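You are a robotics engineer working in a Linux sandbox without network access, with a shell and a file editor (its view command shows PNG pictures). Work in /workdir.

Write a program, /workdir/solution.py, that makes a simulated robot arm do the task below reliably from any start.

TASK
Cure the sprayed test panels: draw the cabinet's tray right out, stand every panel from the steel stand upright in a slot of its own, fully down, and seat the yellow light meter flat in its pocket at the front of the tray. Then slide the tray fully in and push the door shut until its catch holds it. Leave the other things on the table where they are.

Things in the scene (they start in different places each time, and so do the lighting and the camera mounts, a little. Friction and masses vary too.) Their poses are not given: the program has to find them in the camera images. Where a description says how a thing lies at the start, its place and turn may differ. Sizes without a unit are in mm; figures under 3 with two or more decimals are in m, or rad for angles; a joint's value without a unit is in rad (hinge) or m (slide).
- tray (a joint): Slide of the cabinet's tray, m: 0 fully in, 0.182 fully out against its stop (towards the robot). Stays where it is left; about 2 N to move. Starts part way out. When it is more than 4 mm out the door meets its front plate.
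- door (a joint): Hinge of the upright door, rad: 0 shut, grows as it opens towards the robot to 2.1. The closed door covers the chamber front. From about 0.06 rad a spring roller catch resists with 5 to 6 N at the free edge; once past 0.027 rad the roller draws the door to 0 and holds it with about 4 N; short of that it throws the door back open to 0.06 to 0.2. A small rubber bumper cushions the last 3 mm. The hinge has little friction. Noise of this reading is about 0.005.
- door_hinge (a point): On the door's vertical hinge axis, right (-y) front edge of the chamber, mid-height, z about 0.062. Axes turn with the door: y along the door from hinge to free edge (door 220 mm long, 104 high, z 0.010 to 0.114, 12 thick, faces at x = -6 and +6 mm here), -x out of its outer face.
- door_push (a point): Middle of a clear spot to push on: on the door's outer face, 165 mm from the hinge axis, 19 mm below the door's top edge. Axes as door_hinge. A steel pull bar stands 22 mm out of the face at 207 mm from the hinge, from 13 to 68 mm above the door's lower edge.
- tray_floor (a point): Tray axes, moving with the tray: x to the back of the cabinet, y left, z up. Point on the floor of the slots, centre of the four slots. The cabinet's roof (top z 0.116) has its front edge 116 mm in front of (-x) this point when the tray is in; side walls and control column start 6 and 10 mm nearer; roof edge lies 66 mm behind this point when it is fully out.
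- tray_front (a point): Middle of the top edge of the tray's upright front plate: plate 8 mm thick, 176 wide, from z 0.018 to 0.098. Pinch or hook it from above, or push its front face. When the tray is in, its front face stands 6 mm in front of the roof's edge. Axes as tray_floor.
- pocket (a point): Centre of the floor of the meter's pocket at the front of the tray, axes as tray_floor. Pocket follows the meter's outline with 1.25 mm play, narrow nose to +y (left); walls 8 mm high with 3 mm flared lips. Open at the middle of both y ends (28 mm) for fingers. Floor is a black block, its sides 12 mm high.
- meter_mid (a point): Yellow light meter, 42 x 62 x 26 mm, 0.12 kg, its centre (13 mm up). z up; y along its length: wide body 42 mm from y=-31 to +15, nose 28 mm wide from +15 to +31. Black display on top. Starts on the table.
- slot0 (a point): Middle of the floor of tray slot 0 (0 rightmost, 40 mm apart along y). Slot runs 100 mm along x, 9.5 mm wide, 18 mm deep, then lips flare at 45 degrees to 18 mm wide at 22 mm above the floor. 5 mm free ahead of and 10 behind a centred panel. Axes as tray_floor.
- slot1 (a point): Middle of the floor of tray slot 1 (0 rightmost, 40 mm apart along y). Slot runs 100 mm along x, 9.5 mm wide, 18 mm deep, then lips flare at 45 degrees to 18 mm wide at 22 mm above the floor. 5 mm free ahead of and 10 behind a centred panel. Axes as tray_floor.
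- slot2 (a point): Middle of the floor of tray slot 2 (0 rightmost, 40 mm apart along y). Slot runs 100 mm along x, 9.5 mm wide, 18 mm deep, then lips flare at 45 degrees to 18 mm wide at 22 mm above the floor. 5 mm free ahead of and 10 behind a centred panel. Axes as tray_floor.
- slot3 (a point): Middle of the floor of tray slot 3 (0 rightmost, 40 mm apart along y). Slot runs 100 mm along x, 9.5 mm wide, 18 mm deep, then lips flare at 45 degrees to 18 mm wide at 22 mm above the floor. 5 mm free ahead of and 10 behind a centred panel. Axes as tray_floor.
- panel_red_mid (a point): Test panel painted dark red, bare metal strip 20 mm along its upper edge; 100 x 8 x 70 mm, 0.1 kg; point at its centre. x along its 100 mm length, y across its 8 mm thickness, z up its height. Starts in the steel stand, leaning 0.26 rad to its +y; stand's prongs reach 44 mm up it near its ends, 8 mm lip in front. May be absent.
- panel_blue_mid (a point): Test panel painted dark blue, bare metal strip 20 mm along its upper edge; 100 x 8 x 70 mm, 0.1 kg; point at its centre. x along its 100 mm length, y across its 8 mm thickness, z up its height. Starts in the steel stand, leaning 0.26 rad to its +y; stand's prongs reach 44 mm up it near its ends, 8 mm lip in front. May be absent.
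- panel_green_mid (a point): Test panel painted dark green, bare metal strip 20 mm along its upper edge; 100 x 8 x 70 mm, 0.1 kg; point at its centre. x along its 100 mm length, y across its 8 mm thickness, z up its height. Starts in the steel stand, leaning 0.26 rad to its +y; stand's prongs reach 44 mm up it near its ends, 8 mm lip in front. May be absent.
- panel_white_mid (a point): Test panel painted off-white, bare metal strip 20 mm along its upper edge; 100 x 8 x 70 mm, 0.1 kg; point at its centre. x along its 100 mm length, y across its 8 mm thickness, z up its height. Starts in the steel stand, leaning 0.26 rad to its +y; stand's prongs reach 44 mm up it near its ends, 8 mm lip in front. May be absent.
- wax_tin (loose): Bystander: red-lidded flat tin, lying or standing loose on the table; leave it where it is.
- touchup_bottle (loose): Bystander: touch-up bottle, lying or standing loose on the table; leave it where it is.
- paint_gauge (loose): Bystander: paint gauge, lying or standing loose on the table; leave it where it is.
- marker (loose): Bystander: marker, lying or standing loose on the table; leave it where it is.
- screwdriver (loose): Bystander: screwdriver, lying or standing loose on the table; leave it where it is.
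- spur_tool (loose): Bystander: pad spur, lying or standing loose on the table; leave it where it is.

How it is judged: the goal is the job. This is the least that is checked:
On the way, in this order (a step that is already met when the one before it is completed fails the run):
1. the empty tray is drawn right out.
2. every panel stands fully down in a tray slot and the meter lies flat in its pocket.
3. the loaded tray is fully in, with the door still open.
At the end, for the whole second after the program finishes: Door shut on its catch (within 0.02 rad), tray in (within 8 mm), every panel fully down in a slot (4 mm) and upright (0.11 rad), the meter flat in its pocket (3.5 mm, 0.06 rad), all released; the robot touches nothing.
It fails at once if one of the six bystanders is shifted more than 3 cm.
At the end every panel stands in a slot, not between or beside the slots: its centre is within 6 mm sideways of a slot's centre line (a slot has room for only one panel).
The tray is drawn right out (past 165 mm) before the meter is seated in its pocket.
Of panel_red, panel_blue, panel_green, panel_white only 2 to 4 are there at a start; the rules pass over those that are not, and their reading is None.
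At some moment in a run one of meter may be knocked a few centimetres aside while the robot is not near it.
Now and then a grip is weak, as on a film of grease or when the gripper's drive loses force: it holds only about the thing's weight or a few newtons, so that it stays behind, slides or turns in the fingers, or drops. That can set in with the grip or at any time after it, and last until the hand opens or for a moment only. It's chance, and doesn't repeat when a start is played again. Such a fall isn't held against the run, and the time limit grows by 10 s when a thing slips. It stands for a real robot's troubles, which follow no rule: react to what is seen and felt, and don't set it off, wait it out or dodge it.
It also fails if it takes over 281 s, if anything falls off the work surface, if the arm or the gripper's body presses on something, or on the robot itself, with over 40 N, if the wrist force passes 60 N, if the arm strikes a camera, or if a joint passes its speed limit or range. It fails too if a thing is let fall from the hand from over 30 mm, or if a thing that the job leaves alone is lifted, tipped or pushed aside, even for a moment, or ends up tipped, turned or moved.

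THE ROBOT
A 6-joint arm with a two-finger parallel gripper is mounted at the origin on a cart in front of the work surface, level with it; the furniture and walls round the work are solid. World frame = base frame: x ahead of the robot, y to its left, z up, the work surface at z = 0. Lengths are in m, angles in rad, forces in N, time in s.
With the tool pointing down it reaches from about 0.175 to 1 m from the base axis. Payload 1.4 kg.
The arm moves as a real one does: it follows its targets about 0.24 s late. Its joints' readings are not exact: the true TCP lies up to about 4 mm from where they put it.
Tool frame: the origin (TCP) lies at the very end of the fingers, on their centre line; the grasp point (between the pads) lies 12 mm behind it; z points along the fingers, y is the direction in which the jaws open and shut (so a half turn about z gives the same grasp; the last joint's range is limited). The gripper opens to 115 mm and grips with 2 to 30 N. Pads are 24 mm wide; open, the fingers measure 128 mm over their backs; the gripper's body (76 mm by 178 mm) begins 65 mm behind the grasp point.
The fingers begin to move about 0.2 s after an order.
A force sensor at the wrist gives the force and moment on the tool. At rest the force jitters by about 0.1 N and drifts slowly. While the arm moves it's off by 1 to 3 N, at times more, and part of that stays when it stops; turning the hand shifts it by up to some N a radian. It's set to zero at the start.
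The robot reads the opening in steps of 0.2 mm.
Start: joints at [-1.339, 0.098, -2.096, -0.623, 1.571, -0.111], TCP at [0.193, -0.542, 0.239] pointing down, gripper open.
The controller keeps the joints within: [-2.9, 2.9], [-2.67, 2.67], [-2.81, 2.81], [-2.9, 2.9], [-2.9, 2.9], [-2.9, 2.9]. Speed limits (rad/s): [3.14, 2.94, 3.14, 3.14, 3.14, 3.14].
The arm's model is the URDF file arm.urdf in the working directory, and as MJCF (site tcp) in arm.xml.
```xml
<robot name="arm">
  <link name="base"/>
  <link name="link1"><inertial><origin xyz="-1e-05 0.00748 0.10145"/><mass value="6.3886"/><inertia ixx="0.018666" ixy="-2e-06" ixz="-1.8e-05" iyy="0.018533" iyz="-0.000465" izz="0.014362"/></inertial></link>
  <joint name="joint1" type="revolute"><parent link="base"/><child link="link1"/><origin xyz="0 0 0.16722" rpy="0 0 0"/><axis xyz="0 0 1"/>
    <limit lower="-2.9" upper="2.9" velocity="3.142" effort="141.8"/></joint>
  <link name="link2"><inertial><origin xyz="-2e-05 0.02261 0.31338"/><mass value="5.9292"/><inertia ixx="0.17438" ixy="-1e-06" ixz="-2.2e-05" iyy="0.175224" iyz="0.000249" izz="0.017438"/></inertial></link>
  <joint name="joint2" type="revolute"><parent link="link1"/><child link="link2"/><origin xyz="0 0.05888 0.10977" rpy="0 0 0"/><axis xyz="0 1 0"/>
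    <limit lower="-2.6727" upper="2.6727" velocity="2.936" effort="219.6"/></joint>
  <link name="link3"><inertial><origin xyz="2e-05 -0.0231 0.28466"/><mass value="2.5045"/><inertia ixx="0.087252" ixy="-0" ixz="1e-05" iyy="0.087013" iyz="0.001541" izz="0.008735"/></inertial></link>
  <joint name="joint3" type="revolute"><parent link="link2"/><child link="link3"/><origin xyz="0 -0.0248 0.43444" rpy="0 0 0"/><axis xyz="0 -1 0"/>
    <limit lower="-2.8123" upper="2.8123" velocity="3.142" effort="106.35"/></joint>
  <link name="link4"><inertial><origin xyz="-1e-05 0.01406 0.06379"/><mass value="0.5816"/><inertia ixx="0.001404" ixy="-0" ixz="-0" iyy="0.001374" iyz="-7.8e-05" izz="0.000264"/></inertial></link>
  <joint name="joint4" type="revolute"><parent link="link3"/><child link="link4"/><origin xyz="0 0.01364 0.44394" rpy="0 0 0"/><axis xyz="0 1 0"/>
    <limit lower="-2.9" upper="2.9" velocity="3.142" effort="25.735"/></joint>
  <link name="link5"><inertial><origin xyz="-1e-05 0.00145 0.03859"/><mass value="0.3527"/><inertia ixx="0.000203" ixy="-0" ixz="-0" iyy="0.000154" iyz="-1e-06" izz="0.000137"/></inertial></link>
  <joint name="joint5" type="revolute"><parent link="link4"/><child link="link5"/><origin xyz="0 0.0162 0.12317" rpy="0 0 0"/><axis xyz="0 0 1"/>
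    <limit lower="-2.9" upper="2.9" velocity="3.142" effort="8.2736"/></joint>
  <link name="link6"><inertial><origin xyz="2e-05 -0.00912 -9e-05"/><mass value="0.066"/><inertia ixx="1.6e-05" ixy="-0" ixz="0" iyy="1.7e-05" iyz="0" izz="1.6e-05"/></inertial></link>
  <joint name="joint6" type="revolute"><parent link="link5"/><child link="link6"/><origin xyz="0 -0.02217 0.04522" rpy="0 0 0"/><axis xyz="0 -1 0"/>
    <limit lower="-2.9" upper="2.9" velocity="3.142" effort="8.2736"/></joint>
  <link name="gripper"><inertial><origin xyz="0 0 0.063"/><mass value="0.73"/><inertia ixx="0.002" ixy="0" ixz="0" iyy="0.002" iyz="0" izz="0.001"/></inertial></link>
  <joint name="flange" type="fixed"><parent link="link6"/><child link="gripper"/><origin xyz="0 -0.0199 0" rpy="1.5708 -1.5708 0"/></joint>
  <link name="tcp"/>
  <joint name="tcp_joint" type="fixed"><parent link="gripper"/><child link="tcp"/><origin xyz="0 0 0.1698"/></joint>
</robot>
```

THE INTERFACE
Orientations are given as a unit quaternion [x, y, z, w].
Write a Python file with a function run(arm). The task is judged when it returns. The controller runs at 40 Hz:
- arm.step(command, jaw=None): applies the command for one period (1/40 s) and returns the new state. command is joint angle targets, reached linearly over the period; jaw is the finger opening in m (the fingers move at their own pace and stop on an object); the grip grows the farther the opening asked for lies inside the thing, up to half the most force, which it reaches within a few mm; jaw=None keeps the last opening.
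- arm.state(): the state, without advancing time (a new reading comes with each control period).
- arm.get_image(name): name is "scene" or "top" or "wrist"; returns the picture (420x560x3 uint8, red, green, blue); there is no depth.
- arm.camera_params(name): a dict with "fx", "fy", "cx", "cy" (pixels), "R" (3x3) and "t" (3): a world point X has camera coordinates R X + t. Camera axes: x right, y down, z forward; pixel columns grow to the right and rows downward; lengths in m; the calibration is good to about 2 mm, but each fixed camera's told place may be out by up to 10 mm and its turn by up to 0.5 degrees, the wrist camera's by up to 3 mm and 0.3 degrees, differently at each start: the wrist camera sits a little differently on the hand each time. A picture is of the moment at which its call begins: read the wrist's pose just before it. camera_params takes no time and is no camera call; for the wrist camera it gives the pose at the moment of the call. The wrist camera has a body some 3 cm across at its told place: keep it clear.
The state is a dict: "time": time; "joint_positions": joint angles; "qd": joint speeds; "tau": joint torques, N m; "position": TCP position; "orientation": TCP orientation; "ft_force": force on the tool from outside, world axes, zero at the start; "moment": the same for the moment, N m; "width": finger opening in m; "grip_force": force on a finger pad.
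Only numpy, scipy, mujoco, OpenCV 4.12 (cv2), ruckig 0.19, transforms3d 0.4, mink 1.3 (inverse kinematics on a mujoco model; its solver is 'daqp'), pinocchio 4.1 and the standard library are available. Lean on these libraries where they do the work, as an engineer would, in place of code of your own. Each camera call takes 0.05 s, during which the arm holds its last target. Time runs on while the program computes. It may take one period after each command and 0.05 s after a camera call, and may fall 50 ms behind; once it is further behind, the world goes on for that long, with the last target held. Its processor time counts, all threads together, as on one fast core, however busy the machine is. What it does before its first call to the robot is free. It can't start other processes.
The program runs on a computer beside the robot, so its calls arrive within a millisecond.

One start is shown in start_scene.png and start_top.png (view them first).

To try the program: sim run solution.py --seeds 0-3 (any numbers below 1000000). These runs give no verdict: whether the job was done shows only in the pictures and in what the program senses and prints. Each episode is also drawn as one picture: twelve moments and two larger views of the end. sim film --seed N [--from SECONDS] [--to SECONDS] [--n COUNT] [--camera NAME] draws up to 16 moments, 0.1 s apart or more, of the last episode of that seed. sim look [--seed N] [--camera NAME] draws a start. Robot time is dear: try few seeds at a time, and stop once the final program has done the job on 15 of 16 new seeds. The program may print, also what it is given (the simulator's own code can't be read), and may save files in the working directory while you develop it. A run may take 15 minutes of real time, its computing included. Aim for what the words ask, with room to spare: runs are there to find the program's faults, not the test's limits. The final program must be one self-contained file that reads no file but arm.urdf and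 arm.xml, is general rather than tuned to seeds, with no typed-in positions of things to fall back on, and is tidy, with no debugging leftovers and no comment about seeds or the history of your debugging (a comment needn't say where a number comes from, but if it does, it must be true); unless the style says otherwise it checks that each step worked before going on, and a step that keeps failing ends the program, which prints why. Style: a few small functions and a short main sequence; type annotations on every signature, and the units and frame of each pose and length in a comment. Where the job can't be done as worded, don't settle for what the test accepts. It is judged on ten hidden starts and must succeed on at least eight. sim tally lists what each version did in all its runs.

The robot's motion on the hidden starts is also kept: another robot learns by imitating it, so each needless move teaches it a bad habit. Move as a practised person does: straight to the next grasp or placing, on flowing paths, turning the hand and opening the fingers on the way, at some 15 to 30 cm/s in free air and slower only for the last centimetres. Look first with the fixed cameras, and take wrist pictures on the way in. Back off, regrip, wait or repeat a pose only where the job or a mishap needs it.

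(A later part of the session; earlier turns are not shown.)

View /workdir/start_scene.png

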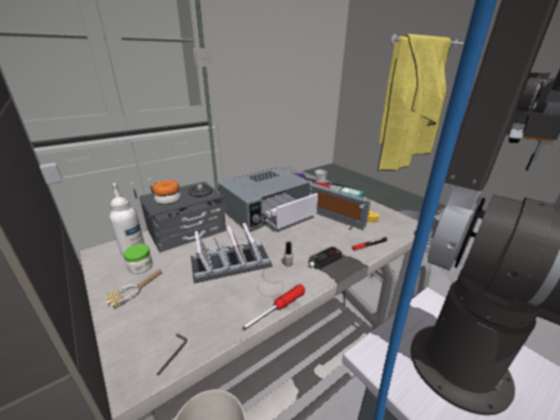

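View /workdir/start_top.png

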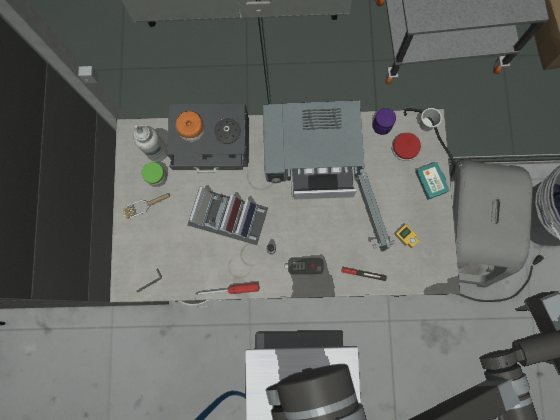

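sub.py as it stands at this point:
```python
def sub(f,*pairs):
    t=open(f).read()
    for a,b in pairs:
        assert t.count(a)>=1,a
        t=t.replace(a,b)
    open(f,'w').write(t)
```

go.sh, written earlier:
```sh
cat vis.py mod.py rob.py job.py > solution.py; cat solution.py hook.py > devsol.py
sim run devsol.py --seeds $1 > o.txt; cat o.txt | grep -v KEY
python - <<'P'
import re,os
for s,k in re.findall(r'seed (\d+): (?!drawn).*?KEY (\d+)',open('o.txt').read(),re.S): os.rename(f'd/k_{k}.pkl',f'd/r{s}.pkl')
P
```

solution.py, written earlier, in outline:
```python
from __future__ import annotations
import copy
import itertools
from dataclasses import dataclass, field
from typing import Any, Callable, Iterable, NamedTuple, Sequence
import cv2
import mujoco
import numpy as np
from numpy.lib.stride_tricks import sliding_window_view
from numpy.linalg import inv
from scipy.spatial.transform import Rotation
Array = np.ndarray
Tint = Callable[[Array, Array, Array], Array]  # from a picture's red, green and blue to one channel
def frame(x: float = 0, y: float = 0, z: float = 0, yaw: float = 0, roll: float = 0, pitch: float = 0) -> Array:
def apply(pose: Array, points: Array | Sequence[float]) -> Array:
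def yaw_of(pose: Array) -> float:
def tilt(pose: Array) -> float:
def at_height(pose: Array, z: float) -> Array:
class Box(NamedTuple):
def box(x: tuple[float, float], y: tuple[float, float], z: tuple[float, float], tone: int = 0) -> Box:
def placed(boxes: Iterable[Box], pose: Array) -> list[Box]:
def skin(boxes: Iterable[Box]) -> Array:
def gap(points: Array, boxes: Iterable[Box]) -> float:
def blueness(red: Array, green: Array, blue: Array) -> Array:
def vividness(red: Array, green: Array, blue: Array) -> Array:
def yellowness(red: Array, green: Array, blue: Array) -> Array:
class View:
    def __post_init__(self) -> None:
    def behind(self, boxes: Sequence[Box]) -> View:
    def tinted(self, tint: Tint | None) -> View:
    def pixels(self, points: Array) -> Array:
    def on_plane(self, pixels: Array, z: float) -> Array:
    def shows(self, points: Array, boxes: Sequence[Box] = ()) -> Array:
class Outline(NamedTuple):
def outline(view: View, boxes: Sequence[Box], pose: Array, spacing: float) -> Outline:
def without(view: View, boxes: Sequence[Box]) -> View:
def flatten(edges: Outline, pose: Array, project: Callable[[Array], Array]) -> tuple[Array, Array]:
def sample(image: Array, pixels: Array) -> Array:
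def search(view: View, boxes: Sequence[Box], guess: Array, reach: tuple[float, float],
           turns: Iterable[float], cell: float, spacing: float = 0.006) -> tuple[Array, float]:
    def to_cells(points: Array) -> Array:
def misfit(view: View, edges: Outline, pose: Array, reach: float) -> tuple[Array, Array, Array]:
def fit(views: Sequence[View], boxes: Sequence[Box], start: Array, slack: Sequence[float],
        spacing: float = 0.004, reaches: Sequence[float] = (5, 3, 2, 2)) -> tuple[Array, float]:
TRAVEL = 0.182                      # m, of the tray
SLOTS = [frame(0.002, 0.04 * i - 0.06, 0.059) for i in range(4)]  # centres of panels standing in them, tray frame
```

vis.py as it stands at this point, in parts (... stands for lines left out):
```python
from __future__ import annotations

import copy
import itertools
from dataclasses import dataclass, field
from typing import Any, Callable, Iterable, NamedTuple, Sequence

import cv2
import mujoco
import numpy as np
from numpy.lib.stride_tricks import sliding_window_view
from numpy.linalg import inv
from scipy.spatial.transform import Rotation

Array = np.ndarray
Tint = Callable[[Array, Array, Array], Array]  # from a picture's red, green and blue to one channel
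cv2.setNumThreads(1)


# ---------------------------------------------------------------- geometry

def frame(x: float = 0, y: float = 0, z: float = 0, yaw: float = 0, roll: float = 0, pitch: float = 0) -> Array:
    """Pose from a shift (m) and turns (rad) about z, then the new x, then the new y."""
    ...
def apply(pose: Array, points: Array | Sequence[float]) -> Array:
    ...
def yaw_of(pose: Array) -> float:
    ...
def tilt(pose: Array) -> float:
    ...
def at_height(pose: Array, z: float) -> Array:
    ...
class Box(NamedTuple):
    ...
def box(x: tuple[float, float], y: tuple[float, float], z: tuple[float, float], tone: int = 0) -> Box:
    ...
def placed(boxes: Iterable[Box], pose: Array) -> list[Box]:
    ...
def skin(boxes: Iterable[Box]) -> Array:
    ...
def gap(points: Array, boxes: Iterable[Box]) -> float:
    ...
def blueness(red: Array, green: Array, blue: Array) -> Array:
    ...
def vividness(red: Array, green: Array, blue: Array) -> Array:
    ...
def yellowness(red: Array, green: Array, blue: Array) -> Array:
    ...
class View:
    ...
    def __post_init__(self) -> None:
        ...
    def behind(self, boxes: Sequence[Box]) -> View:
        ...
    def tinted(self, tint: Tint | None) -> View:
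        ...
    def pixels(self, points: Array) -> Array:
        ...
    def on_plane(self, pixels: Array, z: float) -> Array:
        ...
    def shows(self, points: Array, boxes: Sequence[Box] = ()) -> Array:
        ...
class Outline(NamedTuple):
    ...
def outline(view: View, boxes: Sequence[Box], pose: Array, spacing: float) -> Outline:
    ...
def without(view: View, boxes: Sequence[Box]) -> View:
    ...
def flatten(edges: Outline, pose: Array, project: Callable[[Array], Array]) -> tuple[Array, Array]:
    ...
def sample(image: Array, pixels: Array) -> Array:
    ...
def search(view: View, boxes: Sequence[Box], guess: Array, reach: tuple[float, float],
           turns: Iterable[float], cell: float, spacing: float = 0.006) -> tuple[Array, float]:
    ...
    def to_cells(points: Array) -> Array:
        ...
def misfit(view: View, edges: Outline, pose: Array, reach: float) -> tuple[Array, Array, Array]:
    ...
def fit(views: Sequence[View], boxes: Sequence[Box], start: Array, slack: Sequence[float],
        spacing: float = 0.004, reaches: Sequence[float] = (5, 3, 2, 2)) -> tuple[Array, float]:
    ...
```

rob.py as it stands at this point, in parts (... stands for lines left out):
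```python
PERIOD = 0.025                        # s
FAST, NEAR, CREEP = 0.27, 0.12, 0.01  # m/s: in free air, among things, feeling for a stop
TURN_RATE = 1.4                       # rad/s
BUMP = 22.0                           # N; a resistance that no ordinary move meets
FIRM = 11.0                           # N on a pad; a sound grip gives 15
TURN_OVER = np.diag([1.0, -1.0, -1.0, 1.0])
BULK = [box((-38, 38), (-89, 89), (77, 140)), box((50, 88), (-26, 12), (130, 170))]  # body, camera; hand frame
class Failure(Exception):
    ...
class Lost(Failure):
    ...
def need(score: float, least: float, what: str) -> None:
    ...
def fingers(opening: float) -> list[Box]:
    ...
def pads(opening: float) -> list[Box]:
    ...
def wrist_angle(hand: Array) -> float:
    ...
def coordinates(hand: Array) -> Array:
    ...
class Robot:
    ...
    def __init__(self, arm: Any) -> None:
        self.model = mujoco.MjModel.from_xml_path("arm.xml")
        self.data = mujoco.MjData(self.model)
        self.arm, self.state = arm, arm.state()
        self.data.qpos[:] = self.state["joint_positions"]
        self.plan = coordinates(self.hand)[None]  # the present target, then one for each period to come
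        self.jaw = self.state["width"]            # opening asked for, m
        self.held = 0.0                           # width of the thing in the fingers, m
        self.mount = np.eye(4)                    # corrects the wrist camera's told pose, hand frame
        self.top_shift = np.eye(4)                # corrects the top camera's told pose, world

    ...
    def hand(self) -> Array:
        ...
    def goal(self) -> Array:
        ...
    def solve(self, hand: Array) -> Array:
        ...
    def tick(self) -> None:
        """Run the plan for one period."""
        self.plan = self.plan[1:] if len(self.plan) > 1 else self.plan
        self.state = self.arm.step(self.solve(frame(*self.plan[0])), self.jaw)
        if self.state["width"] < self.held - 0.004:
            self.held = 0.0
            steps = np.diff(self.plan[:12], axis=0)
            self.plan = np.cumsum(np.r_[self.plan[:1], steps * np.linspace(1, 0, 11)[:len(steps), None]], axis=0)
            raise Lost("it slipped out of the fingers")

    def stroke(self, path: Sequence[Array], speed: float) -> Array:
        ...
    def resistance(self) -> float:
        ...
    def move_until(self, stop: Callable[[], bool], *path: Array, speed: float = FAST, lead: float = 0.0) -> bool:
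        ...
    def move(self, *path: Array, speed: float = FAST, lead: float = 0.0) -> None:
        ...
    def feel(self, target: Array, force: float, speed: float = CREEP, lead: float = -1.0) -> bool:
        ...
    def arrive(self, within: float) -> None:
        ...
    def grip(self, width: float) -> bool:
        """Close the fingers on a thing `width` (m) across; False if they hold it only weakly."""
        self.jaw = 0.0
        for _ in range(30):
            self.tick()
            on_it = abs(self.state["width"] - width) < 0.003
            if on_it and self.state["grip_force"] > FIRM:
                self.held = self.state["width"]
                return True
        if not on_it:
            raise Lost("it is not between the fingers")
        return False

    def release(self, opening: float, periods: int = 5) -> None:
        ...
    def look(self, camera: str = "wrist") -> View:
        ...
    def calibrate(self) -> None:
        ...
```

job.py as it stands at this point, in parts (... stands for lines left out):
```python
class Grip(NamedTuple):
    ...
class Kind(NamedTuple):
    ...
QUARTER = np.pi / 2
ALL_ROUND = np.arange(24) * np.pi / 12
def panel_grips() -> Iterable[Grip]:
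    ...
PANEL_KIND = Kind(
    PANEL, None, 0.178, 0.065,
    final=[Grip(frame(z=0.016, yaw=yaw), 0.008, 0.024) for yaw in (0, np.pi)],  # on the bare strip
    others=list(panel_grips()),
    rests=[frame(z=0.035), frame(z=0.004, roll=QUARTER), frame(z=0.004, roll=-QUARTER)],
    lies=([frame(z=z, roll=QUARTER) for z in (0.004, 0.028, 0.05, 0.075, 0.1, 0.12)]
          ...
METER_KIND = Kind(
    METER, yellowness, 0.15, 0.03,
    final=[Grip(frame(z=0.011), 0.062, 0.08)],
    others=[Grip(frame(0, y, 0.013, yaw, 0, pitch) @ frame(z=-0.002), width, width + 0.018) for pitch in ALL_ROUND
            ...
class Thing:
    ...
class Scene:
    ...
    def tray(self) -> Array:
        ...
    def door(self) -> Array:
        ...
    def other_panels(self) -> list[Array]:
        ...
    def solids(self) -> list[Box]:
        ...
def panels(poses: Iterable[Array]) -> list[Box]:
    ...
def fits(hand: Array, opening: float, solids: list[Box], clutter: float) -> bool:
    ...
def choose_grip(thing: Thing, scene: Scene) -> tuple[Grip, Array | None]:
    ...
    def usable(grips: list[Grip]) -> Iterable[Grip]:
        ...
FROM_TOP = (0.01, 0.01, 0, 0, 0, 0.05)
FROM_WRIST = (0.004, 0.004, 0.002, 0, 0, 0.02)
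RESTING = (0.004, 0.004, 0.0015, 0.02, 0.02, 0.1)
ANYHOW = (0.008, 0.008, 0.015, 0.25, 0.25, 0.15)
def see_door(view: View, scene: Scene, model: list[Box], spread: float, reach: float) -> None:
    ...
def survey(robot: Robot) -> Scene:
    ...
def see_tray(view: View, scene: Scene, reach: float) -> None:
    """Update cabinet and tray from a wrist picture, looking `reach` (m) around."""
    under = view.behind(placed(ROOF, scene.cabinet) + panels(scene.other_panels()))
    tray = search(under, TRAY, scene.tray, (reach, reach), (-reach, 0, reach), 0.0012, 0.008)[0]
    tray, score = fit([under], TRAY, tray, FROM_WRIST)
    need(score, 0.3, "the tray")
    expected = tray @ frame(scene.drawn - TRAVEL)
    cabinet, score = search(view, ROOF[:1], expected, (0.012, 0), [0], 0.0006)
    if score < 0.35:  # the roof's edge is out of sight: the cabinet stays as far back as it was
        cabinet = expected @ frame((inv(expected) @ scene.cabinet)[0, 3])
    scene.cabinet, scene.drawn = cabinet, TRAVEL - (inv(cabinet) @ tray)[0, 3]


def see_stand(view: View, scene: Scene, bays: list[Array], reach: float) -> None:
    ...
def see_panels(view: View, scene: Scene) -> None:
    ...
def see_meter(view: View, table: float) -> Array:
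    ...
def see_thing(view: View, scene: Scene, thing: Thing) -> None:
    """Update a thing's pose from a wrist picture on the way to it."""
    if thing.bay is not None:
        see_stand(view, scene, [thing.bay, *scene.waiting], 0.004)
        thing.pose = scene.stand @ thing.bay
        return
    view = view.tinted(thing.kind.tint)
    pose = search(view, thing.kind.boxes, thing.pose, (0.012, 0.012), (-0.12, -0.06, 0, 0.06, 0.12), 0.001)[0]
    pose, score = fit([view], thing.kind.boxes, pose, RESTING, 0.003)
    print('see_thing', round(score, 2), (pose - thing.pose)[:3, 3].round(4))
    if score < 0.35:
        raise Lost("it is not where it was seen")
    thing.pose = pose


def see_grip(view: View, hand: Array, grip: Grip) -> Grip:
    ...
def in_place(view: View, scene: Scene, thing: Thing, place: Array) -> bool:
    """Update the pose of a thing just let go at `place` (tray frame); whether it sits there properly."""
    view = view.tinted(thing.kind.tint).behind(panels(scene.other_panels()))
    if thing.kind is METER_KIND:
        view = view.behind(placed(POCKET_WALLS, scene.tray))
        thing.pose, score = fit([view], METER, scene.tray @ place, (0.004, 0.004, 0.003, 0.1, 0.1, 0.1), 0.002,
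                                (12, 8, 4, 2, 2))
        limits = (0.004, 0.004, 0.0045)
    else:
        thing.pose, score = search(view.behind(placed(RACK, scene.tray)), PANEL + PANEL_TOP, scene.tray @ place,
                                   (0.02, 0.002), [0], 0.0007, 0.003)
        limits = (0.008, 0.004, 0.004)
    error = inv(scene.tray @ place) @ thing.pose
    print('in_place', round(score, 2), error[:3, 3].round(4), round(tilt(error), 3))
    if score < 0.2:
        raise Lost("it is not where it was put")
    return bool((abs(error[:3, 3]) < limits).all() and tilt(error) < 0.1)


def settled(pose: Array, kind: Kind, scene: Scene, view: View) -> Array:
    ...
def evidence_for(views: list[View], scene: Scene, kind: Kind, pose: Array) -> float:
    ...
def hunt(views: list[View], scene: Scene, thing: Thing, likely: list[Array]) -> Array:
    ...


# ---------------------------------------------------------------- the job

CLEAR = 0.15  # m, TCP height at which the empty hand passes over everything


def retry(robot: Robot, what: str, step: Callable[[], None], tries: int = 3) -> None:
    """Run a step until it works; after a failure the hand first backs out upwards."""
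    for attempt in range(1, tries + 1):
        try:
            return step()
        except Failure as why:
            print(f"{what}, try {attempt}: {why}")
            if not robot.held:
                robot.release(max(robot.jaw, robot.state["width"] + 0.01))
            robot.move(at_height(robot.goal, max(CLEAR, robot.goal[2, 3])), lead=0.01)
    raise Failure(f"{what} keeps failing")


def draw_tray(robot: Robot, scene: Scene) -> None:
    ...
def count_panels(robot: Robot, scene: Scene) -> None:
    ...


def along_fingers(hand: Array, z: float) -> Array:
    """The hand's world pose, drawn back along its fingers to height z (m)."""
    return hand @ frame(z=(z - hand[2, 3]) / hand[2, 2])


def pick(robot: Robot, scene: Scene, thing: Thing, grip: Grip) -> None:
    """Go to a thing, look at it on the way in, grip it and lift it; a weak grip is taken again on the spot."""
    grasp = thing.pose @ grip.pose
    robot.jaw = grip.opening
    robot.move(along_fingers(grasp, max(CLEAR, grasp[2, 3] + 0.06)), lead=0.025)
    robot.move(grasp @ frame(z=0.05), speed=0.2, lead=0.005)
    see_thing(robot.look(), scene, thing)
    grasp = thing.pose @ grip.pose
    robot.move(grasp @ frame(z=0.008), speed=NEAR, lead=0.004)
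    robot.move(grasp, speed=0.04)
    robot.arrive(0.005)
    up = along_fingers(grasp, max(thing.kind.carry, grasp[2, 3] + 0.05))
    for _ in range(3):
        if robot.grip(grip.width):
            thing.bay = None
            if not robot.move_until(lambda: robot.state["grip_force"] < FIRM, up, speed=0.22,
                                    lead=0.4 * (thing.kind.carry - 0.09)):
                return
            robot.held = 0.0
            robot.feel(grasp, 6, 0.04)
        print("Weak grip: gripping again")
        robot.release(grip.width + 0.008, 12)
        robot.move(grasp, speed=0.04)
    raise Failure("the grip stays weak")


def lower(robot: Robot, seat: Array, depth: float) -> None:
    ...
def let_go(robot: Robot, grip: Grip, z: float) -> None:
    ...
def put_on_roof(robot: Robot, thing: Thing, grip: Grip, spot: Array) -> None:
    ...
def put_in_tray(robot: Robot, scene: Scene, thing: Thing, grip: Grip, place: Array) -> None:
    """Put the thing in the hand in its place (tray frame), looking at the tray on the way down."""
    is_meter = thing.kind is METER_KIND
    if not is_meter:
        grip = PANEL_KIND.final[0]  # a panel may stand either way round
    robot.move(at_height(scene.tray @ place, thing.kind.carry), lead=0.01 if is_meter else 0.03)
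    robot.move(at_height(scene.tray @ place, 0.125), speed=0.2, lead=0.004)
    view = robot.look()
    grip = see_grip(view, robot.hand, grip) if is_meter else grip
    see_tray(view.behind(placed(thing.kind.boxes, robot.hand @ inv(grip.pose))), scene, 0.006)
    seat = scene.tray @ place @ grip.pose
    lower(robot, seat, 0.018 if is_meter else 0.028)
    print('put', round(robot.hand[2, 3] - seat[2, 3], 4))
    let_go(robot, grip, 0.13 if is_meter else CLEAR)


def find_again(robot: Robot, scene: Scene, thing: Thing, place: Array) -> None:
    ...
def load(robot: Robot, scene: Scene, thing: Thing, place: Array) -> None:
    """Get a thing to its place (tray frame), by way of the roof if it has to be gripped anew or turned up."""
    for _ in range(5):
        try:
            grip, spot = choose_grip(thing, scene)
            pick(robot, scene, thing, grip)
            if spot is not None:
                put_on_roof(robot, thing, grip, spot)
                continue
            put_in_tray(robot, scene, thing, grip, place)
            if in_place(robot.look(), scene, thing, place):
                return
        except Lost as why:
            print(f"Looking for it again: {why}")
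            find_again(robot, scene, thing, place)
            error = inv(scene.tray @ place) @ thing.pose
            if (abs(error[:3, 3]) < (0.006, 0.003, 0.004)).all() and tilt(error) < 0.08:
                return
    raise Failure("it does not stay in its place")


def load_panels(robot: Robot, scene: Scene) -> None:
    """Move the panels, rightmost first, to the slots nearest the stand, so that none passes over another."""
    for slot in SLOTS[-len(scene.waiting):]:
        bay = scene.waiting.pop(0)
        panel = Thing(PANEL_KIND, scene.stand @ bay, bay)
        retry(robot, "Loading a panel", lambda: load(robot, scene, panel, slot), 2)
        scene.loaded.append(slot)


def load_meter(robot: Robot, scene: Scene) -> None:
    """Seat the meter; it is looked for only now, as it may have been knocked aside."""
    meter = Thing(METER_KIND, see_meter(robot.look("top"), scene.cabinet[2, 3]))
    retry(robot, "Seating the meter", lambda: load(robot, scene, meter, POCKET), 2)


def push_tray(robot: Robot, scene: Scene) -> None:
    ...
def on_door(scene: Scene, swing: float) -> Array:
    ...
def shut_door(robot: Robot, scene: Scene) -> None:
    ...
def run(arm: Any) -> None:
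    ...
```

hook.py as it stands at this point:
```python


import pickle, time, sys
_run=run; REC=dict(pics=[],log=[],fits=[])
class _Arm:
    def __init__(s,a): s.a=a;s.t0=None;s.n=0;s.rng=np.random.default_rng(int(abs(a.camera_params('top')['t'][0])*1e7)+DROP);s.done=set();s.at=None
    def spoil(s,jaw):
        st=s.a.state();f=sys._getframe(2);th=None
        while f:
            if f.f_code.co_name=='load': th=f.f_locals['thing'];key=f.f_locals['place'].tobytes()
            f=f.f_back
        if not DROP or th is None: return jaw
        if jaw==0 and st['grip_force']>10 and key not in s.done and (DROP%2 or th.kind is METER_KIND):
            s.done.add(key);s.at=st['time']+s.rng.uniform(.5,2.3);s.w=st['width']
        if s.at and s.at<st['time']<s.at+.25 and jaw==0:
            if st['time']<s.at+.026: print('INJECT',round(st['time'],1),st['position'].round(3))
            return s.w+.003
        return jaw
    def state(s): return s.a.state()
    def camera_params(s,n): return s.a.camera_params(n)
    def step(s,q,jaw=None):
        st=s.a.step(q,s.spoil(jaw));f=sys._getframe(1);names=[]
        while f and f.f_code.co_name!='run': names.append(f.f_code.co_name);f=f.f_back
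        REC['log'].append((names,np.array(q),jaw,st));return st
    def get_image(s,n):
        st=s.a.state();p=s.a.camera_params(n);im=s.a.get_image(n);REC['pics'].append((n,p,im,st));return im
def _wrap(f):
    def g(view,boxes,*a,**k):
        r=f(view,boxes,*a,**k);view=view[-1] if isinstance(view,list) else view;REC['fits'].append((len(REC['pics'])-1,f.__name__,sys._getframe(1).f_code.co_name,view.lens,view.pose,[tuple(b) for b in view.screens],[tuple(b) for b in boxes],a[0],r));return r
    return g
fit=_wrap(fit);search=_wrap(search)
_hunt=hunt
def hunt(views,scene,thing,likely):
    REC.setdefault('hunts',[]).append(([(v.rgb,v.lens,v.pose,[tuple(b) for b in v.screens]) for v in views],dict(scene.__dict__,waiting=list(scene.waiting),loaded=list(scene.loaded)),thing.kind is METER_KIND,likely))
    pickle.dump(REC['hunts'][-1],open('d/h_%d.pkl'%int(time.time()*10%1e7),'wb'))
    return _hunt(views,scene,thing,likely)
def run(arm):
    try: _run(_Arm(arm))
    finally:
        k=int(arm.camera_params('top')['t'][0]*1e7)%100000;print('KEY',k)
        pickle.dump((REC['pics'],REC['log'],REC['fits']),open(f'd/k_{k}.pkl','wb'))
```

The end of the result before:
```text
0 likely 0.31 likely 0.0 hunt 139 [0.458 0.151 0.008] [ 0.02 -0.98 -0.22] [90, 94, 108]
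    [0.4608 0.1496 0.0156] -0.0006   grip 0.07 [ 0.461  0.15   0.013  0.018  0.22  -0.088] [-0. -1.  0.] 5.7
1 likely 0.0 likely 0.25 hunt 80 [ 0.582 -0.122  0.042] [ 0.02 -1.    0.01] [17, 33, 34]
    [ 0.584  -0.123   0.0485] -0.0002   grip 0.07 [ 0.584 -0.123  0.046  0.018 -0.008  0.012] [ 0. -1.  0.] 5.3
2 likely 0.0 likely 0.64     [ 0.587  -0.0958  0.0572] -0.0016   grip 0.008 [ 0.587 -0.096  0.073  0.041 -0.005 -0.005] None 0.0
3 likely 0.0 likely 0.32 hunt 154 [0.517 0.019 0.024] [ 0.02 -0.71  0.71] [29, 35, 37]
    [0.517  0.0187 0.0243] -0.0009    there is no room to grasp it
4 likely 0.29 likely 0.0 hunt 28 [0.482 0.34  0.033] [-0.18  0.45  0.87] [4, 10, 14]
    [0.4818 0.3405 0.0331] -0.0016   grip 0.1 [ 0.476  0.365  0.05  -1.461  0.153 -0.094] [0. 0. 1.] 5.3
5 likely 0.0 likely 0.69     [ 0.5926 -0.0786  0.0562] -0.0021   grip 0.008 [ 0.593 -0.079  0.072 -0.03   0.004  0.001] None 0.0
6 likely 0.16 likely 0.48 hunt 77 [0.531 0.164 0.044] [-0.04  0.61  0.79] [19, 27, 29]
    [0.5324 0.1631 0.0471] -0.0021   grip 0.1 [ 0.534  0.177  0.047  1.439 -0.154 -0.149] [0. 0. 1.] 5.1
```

```bash
cd /workdir; cat dev.py | head -40; cat > kn.py <<'P'
from solution import *
import pickle,glob,sys
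for f in sorted(glob.glob('d/r*.pkl'),key=lambda s:int(s[3:-4])):
    if len(sys.argv)>1 and int(f[3:-4])<int(sys.argv[1]): continue
    pics,log,fits=pickle.load(open(f,'rb'));out=[]
    for n,p,im,st in pics:
        if n!='top': continue
        P=np.eye(4);P[:3,:3]=p['R'];P[:3,3]=p['t'];K=np.array([[p['fx'],0,p['cx']],[0,p['fy'],p['cy']],[0,0,1]])
        try: m=see_meter(View(im,K,inv(P)),0);out.append((round(st['time']),m[:2,3].round(3).tolist(),round(yaw_of(m),2)))
        except Failure as e: out.append(str(e))
    print(f,out,[((r[0]-a)[:2,3].round(3).tolist()) for i,nm,c,l,po,sc,bx,a,r in fits if c=='see_thing' and nm=='search'])
P
python kn.py
```

```text
from vis import *
import pickle
from scipy.optimize import least_squares
np.set_printoptions(precision=4,suppress=True,linewidth=200)
def tcp(s):
    T=np.eye(4);T[:3,:3]=Rotation.from_quat(s['orientation']).as_matrix();T[:3,3]=s['position'];return T
def fingers(w): 
    w*=500;return [box((-14,14),(s*w,s*(w+8)),(-80,1)) for s in(-1,1)]+[box((-15,15),(-90,90),(-100,-75))]
def mk(pic,corr=np.eye(4),f=1):
    n,p,im,s=pic;K=np.array([[p['fx']*f,0,p['cx']],[0,p['fy']*f,p['cy']],[0,0,1]]);T=np.eye(4);T[:3,:3]=p['R'];T[:3,3]=p['t'];T=np.linalg.inv(T)
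    if n!='wrist':return View(im,K,T)
    H=tcp(s);return View(im,K,H@corr@np.linalg.inv(H)@T,placed(fingers(s['width']),H))
def draw(view,items,sc=2,roi=None,sp=.004):
    I=cv2.resize((255*(view.rgb[...,::-1]/255.)**.75).astype(np.uint8),None,fx=sc,fy=sc,interpolation=cv2.INTER_CUBIC)
    for boxes,pose in items:
        e=outline(view,boxes,pose,sp)
        for u,t in zip(view.pixels(apply(pose,e.points)),e.tone):cv2.circle(I,tuple(int(a) for a in (u+.5)*sc*8-4),int(8*min(1.4,.6*sc)),{1:(0,0,255),-1:(0,255,0),0:(255,0,255)}[int(t)],-1,cv2.LINE_AA,3)
    return I if roi is None else I[int(roi[1]*sc):int(roi[3]*sc),int(roi[0]*sc):int(roi[2]*sc)]
def tile(ims,nc,f='m.png'):
    ims=list(ims)
    while len(ims)%nc: ims.append(ims[0]*0)
    cv2.imwrite(f,np.vstack([np.hstack(ims[i:i+nc]) for i in range(0,len(ims),nc)]))
def calib(views,model,x0,sig,reaches=(8,6,4,3,2,2),sp=.004):
    "model(x,k)->(boxes,pose). free-geometry fit"
    x=np.array(x0,float);x0=x.copy();sig=np.array(sig,float)
    for r in reaches:
        obs=[]
        for k,v in enumerate(views):
            b,P=model(x,k);e=outline(v,b,P,sp)
            at,n=flatten(e,P,v.pixels);o,s=nearest_edges(v,at,n,e.tone,r)
            loc=[(e.points-q.pose[:3,3])@q.pose[:3,:3]/q.half for q in b]
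            idx=np.argmin([abs(np.sort(abs(l),1)[:,1:]-1).sum(1) for l in loc],0)
            obs.append((idx,np.array([loc[j][i] for i,j in enumerate(idx)]),at+n*o[:,None],n,s))
        def f(x):
            R=[]
            for k,(v,(idx,l,u,n,s)) in enumerate(zip(views,obs)):
                b,P=model(x,k);M=np.array([P@q.pose for q in b])[idx];h=np.array([q.half for q in b])[idx]
                X=np.einsum('nij,nj->ni',M[:,:3,:3],l*h)+M[:,:3,3];R.append(((v.pixels(X)-u)*n).sum(1)*s)
            return np.concatenate(R+[(x-x0)/sig])
        sol=least_squares(f,x,loss='cauchy',f_scale=.25*r,x_scale=sig,max_nfev=10);x=sol.x
d/r0.pkl [(0, [0.468, -0.357], 3.13), (22, [0.468, -0.356], 3.12)] []
d/r1.pkl [(0, [0.364, -0.379], 0.44), (31, [0.365, -0.379], 0.43)] []
d/r2.pkl [(0, [0.433, -0.332], 0.35), (31, [0.433, -0.331], 0.35)] [[0.002, 0.004]]
d/r3.pkl [(0, [0.497, -0.384], 0.19), (29, [0.497, -0.384], 0.19)] []
d/r4.pkl [(0, [0.499, -0.332], 0.81), (37, [0.499, -0.332], 0.82)] []
d/r5.pkl [(0, [0.35, -0.35], 1.93), (21, [0.35, -0.35], 1.93)] []
d/r6.pkl [(0, [0.394, -0.372], -0.9), (30, [0.394, -0.343], -0.89)] []
d/r7.pkl [(0, [0.563, -0.278], 0.53), (37, [0.524, -0.267], 0.54)] [[-0.002, 0.001], [-0.0, -0.001]]
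d/r8.pkl [(0, [0.411, -0.344], 2.98), (22, [0.411, -0.344], 2.99), 'cannot make out the meter (match 0.00)'] []
d/r9.pkl [(0, [0.464, -0.323], -2.16), (29, [0.464, -0.323], -2.16)] []
d/r10.pkl [(0, [0.498, -0.392], -0.48), (29, [0.498, -0.392], -0.48), 'cannot make out the meter (match 0.00)'] []
d/r11.pkl [(0, [0.455, -0.369], 0.32), (21, [0.455, -0.369], 0.32)] [[-0.002, -0.002]]
d/r12.pkl [(0, [0.466, -0.349], 0.95), (37, [0.479, -0.33], 0.97), 'cannot make out the meter (match 0.00)'] []
d/r13.pkl [(0, [0.387, -0.376], -1.65), (38, [0.387, -0.376], -1.65)] [[0.003, 0.001]]
d/r14.pkl [(0, [0.487, -0.383], 1.69)] []
d/r15.pkl [(0, [0.449, -0.35], 1.83)] []
d/r16.pkl [(0, [0.396, -0.328], -2.76)] []
d/r17.pkl [(0, [0.546, -0.296], -2.09)] [[0.001, -0.009]]
d/r18.pkl [(0, [0.565, -0.273], -2.63)] []
d/r19.pkl [(0, [0.464, -0.385], 0.68)] []
```

```bash
cd /workdir; python - <<'P'
from sub import sub
sub('vis.py',("NamedTuple, Sequence","NamedTuple, Sequence, TypeVar"),
("cv2.setNumThreads(1)","Result = TypeVar(\"Result\")\ncv2.setNumThreads(1)"))
sub('rob.py',("""        self.mount = np.eye(4) ""","""        self.slackened = False                    # whether the grip on it has been weak at some time
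        self.mount = np.eye(4) """),
("""        if self.state["width"] < self.held - 0.004:""","""        self.slackened |= self.state["grip_force"] < FIRM
        if self.state["width"] < self.held - 0.004:"""),
("""                self.held = self.state["width"]
""","""                self.held, self.slackened = self.state["width"], False
"""))
sub('job.py',
('''def retry(robot: Robot, what: str, step: Callable[[], None], tries: int = 3) -> None:
    """Run a step until it works; after a failure the hand first backs out upwards."""
    for attempt in range(1, tries + 1):
        try:
            return step()
        except Failure as why:''','''def retry(robot: Robot, what: str, step: Callable[[], Result]) -> Result:
    """Run a step, up to three times; after a failure the hand first backs out upwards."""
    for attempt in (1, 2, 3):
        try:
            return step()
        except Lost:
            raise
        except Failure as why:'''),
("at_height(robot.goal, max(CLEAR, robot.goal[2, 3])), lead=0.01)","at_height(robot.goal, max(PANEL_KIND.carry, robot.goal[2, 3])), lead=0.01)"),
('''    view = view.tinted(thing.kind.tint)
    pose = search(view, thing.kind.boxes, thing.pose, (0.012''','''    view, pose = view.tinted(thing.kind.tint), thing.pose
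    if thing.kind is METER_KIND:  # it may have been knocked aside meanwhile
        pose = search(view, METER, pose, (0.05, 0.05), np.linspace(-0.45, 0.45, 7), 0.002)[0]
    pose = search(view, thing.kind.boxes, pose, (0.012'''),
('''def pick(robot: Robot, scene: Scene, thing: Thing, grip: Grip) -> None:
    """Go to a thing, look at it on the way in, grip it and lift it; a weak grip is taken again on the spot."""
    grasp = thing.pose @ grip.pose
''','''def lift(robot: Robot, thing: Thing, grip: Grip) -> None:
    """Grip the thing between the fingers and lift it; a weak grip is taken again on the spot."""
    grasp = thing.pose @ grip.pose
    up = along_fingers(grasp, max(thing.kind.carry, grasp[2, 3] + 0.05))
    for _ in range(3):
        if robot.grip(grip.width):
            thing.bay = None
            if not robot.move_until(lambda: robot.slackened, up, speed=0.22, lead=0.4 * (thing.kind.carry - 0.09)):
                return
            robot.held = 0.0
            robot.feel(grasp, 6, 0.04)
        print("Weak grip: gripping again")
        robot.release(grip.width + 0.008, 12)
        robot.move(grasp, speed=0.04)
    raise Failure("the grip stays weak")


def pick(robot: Robot, scene: Scene, thing: Thing) -> tuple[Grip, Array | None]:
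    """Go to a thing, look at it on the way in and take it; returns what choose_grip() chose."""
    grip, spot = choose_grip(thing, scene)
    grasp = thing.pose @ grip.pose
'''),
('''    see_thing(robot.look(), scene, thing)
    grasp = thing.pose @ grip.pose
''','''    see_thing(robot.look(), scene, thing)
    if np.linalg.norm((thing.pose @ grip.pose - grasp)[:3, 3]) > 0.016:
        raise Failure("it has moved")
    grasp = thing.pose @ grip.pose
'''),
('''    up = along_fingers(grasp, max(thing.kind.carry, grasp[2, 3] + 0.05))
    for _ in range(3):
        if robot.grip(grip.width):
            thing.bay = None
            if not robot.move_until(lambda: robot.state["grip_force"] < FIRM, up, speed=0.22,
                                    lead=0.4 * (thing.kind.carry - 0.09)):
                return
            robot.held = 0.0
            robot.feel(grasp, 6, 0.04)
        print("Weak grip: gripping again")
        robot.release(grip.width + 0.008, 12)
        robot.move(grasp, speed=0.04)
    raise Failure("the grip stays weak")
''','''    lift(robot, thing, grip)
    return grip, spot
'''),
('''    let_go(robot, grip, 0.13 if''','''    if robot.hand[2, 3] > seat[2, 3] + 0.0115 and not robot.slackened:  # after a weak grip it may hang lower
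        raise Failure("it does not go down into its place")
    let_go(robot, grip, 0.13 if'''),
('''            grip, spot = choose_grip(thing, scene)
            pick(robot, scene, thing, grip)
            if spot is not None:
                put_on_roof(robot, thing, grip, spot)
                continue
            put_in_tray(robot, scene, thing, grip, place)
''','''            grip, spot = retry(robot, "Picking it up", lambda: pick(robot, scene, thing))
            if spot is not None:
                put_on_roof(robot, thing, grip, spot)
                continue
            retry(robot, "Putting it in the tray", lambda: put_in_tray(robot, scene, thing, grip, place))
'''),
("for _ in range(5):\n        try:","for _ in range(7):\n        try:"),
('''        panel = Thing(PANEL_KIND, scene.stand @ bay, bay)
        retry(robot, "Loading a panel", lambda: load(robot, scene, panel, slot), 2)
''','''        load(robot, scene, Thing(PANEL_KIND, scene.stand @ bay, bay), slot)
'''),
('''    meter = Thing(METER_KIND, see_meter(robot.look("top"), scene.cabinet[2, 3]))
    retry(robot, "Seating the meter", lambda: load(robot, scene, meter, POCKET), 2)
''','''    pose = retry(robot, "Finding the meter", lambda: see_meter(robot.look("top"), scene.cabinet[2, 3]))
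    load(robot, scene, Thing(METER_KIND, pose), POCKET)
'''),
("    if score < 0.2:\n        raise Lost","    if score < 0.35:\n        raise Lost"))
sub('hook.py',("key not in s.done and (DROP%2 or th.kind is METER_KIND)","not s.done and (DROP%2 or th.kind is METER_KIND)"))
P
bash go.sh 20-22 2
```

```text
seed 20: ran (53.5 s, 1.15 s of it while the program computed)
  peaks (forces smoothed over 0.04 s; joint_speed as a share of its limit): {'wrist_N': 22.61, 'joint_speed': 0.53}
  printed:
    see_door 0.24 1.91
    bays [(132.5, [0, 1]), (98.0, [0, 1, 2]), (89.8, [0, 1, 3])]
    put 0.0032
    in_place 0.57 [ 0.0014 -0.0007  0.    ] 0.0
    put 0.0007
    in_place 0.52 [ 0.0014 -0.0007  0.    ] 0.0
    see_thing 0.76 [-0.0001  0.0045  0.    ]
    INJECT 25.5 [ 0.496 -0.313  0.148]
    Looking for it again: it slipped out of the fingers
    likely 0.02 likely 0.11 hunt 56 [ 0.507 -0.248 -0.003] [-0.04  0.03  1.  ] [36, 36, 36]
    see_thing 0.73 [-0.0007  0.0015 -0.0009]
    see_thing 0.76 [ 0.     -0.0007  0.0006]
    see_grip 0.73 [ 0.0007  0.     -0.0107] 0.015
    put -0.0001
    in_place 0.73 [ 0.0004  0.0001 -0.0009] 0.018
    push -0.0003
    see_door 0.68 0.01
    Done: 2 panels and the meter are in, the door is shut
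seed 21: ran (66.32 s, 0.84 s of it while the program computed)
  peaks (forces smoothed over 0.04 s; joint_speed as a share of its limit): {'wrist_N': 24.12, 'joint_speed': 0.51}
  printed:
    see_door 0.27 1.99
    bays [(113.8, [0, 1, 2, 3]), (91.8, [0, 1, 2]), (76.1, [1, 2, 3])]
    put 0.0004
    in_place 0.69 [-0.0014 -0.0007  0.    ] 0.0
    put -0.0
    in_place 0.72 [-0.0021 -0.0007  0.    ] 0.0
    put -0.0
    in_place 0.74 [-0.     -0.0007  0.    ] 0.0
    put -0.0
    in_place 0.55 [ 0.     -0.0007  0.    ] 0.0
    see_thing 0.72 [ 0.0037  0.0011 -0.0007]
    INJECT 43.7 [ 0.368 -0.39   0.13 ]
    INJECT 43.8 [ 0.368 -0.389  0.133]
    Looking for it again: it slipped out of the fingers
    likely 0.05 likely 0.0 hunt 81 [ 0.37  -0.349 -0.003] [-0.02 -0.    1.  ] [0, 37, 55]
    see_thing 0.76 [-0.001   0.0006 -0.0011]
    see_grip 0.74 [ 0.0003  0.     -0.0115] 0.009
    put -0.0002
    in_place 0.76 [ 0.0006  0.     -0.0018] 0.024
    push -0.0002
    see_door 0.68 0.01
    Done: 4 panels and the meter are in, the door is shut
seed 22: ran (50.43 s, 0.23 s of it while the program computed)
  peaks (forces smoothed over 0.04 s; joint_speed as a share of its limit): {'wrist_N': 30.14, 'joint_speed': 0.28}
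  printed:
    see_door 0.26 1.7
    bays [(146.1, [0, 2, 3]), (124.1, [0, 1, 2, 3]), (117.3, [0, 2])]
    put -0.0
    in_place 0.69 [-0.0014 -0.0007  0.    ] 0.0
    put -0.0
    in_place 0.69 [-0.0007 -0.0007  0.    ] 0.0
    put -0.0
    in_place 0.61 [ 0.     -0.0007  0.    ] 0.0
    see_thing 0.77 [ 0.0014 -0.0005 -0.    ]
    INJECT 36.2 [ 0.531 -0.139  0.15 ]
    see_grip 0.08 [ 0.0012  0.     -0.011 ] 0.006
    Looking for it again: it slipped out of the fingers
    likely 0.02 likely 0.76 push 0.0001
    see_door 0.73 0.01
    Done: 3 panels and the meter are in, the door is shut
seed 20 drawn, picture: /workdir/pics/film_58_20.png
seed 21 drawn, picture: /workdir/pics/film_58_21.png
seed 22 drawn, picture: /workdir/pics/film_58_22.png
3 run
```

View /workdir/pics/film_58_20.png

```bash
cd /workdir; tail -3 o.txt; bash go.sh 23-26 1
```

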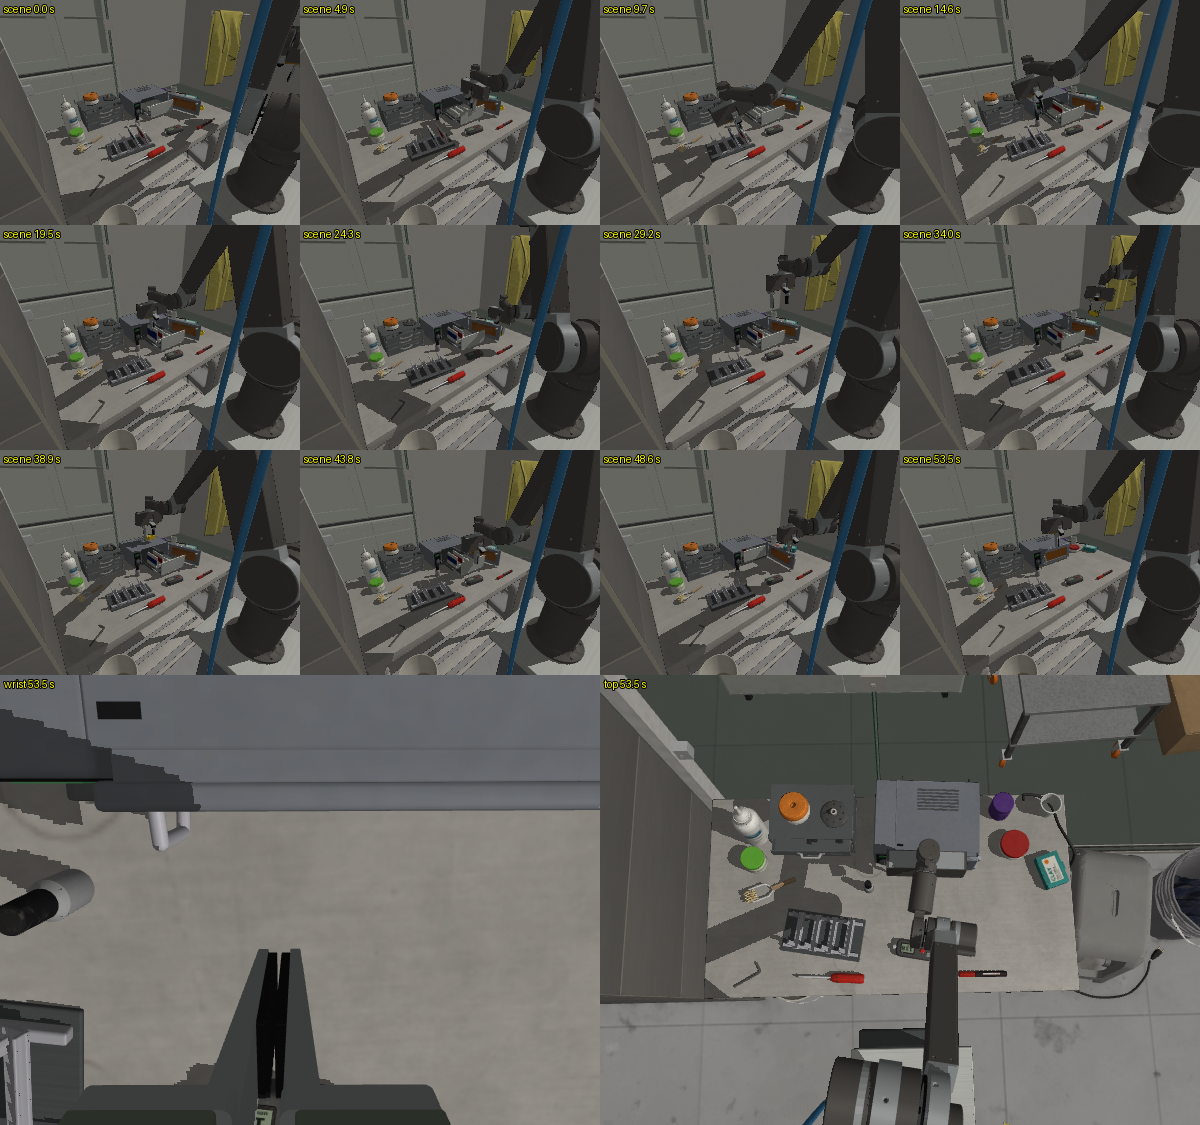

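```text
seed 21 drawn, picture: /workdir/pics/film_58_21.png
seed 22 drawn, picture: /workdir/pics/film_58_22.png
3 run
seed 23: ran (50.08 s, 3.13 s of it while the program computed)
  peaks (forces smoothed over 0.04 s; joint_speed as a share of its limit): {'wrist_N': 20.38, 'joint_speed': 0.6}
  printed:
    see_door 0.27 1.92
    bays [(103.5, [0, 2]), (80.8, [0, 1, 2]), (59.0, [1, 2])]
    INJECT 11.8 [ 0.582 -0.037  0.148]
    Looking for it again: it slipped out of the fingers
    likely 0.41 likely 0.48 hunt 38 [ 0.583 -0.04   0.058] [-0.03 -0.1   0.99] [0, 4, 13]
    see_thing 0.7 [-0.0058 -0.0007 -0.0002]
    put 0.0007
    in_place 0.64 [ 0.0042 -0.0007  0.    ] 0.0
    put -0.0
    in_place 0.69 [-0.0007 -0.0007  0.    ] 0.0
    see_thing 0.76 [ 0.0023  0.0003 -0.0003]
    see_grip 0.77 [ 0.001   0.     -0.0109] 0.008
    put -0.0001
    in_place 0.76 [ 0.0006  0.     -0.0012] 0.03
    push -0.0001
    see_door 0.71 0.01
    Done: 2 panels and the meter are in, the door is shut
seed 24: ran (50.25 s, 2.42 s of it while the program computed)
  peaks (forces smoothed over 0.04 s; joint_speed as a share of its limit): {'wrist_N': 30.24, 'joint_speed': 0.38}
  printed:
    see_door 0.21 1.92
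    bays [(160.1, [0, 2]), (141.5, [0, 1, 2]), (119.4, [0, 2, 3])]
    INJECT 10.5 [0.532 0.235 0.118]
    Looking for it again: it slipped out of the fingers
    likely 0.35 likely 0.0 hunt 149 [0.54  0.253 0.047] [0.14 0.53 0.84] [50, 61, 67]
    see_thing 0.75 [-0.002   0.0021 -0.    ]
    put 0.0042
    in_place 0.72 [ 0.0014 -0.0007  0.    ] 0.0
    put -0.0
    in_place 0.73 [-0.0007 -0.0007  0.    ] 0.0
    see_thing 0.76 [-0.0007 -0.0024 -0.0005]
    see_grip 0.74 [ 0.0002  0.     -0.0105] 0.011
    put -0.0001
    in_place 0.76 [ 0.0007  0.     -0.0018] 0.024
    push 0.0001
    see_door 0.64 0.01
    Done: 2 panels and the meter are in, the door is shut
seed 25: ran (16.8 s, 2.05 s of it while the program computed)
  peaks (forces smoothed over 0.04 s; joint_speed as a share of its limit): {'wrist_N': 15.12, 'joint_speed': 0.31}
  printed:
    see_door 0.25 1.71
    bays [(121.1, [0, 3]), (113.4, [0, 1, 3]), (86.5, [0, 2, 3])]
    INJECT 10.5 [0.536 0.18  0.158]
    Looking for it again: it slipped out of the fingers
    likely 0.37 likely 0.37 hunt 52 [0.572 0.064 0.003] [ 0.59 -0.8  -0.08] [31, 46, 46]
    Picking it up, try 1: there is no room to grasp it
    Picking it up, try 2: there is no room to grasp it
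    Picking it up, try 3: there is no room to grasp it
    Stopped: Picking it up keeps failing
seed 26: ran (43.01 s, 3.58 s of it while the program computed)
  peaks (forces smoothed over 0.04 s; joint_speed as a share of its limit): {'wrist_N': 25.2, 'joint_speed': 0.36}
  printed:
    see_door 0.23 1.86
    bays [(77.2, [0, 1, 2, 3]), (72.4, [0, 1, 2]), (52.1, [0, 2, 3])]
    INJECT 10.9 [0.501 0.216 0.155]
    Looking for it again: it slipped out of the fingers
    likely 0.29 likely 0.0 hunt 149 [ 0.442  0.087 -0.002] [-0.72 -0.69  0.02] [76, 104, 107]
    see_thing 0.47 [-0.0014 -0.0003 -0.0004]
    see_thing 0.54 [ 0.0001 -0.0004 -0.0009]
    see_thing 0.43 [-0.0022 -0.0002 -0.0022]
    see_thing 0.53 [ 0.     -0.0004 -0.0008]
    see_thing 0.4 [-0.0022 -0.0001 -0.0023]
    see_thing 0.54 [ 0.0001 -0.0004 -0.0011]
    Stopped: it does not stay in its place
seed 23 drawn, picture: /workdir/pics/film_62_23.png
seed 24 drawn, picture: /workdir/pics/film_62_24.png
seed 25 drawn, picture: /workdir/pics/film_62_25.png
seed 26 drawn, picture: /workdir/pics/film_62_26.png
4 run
```

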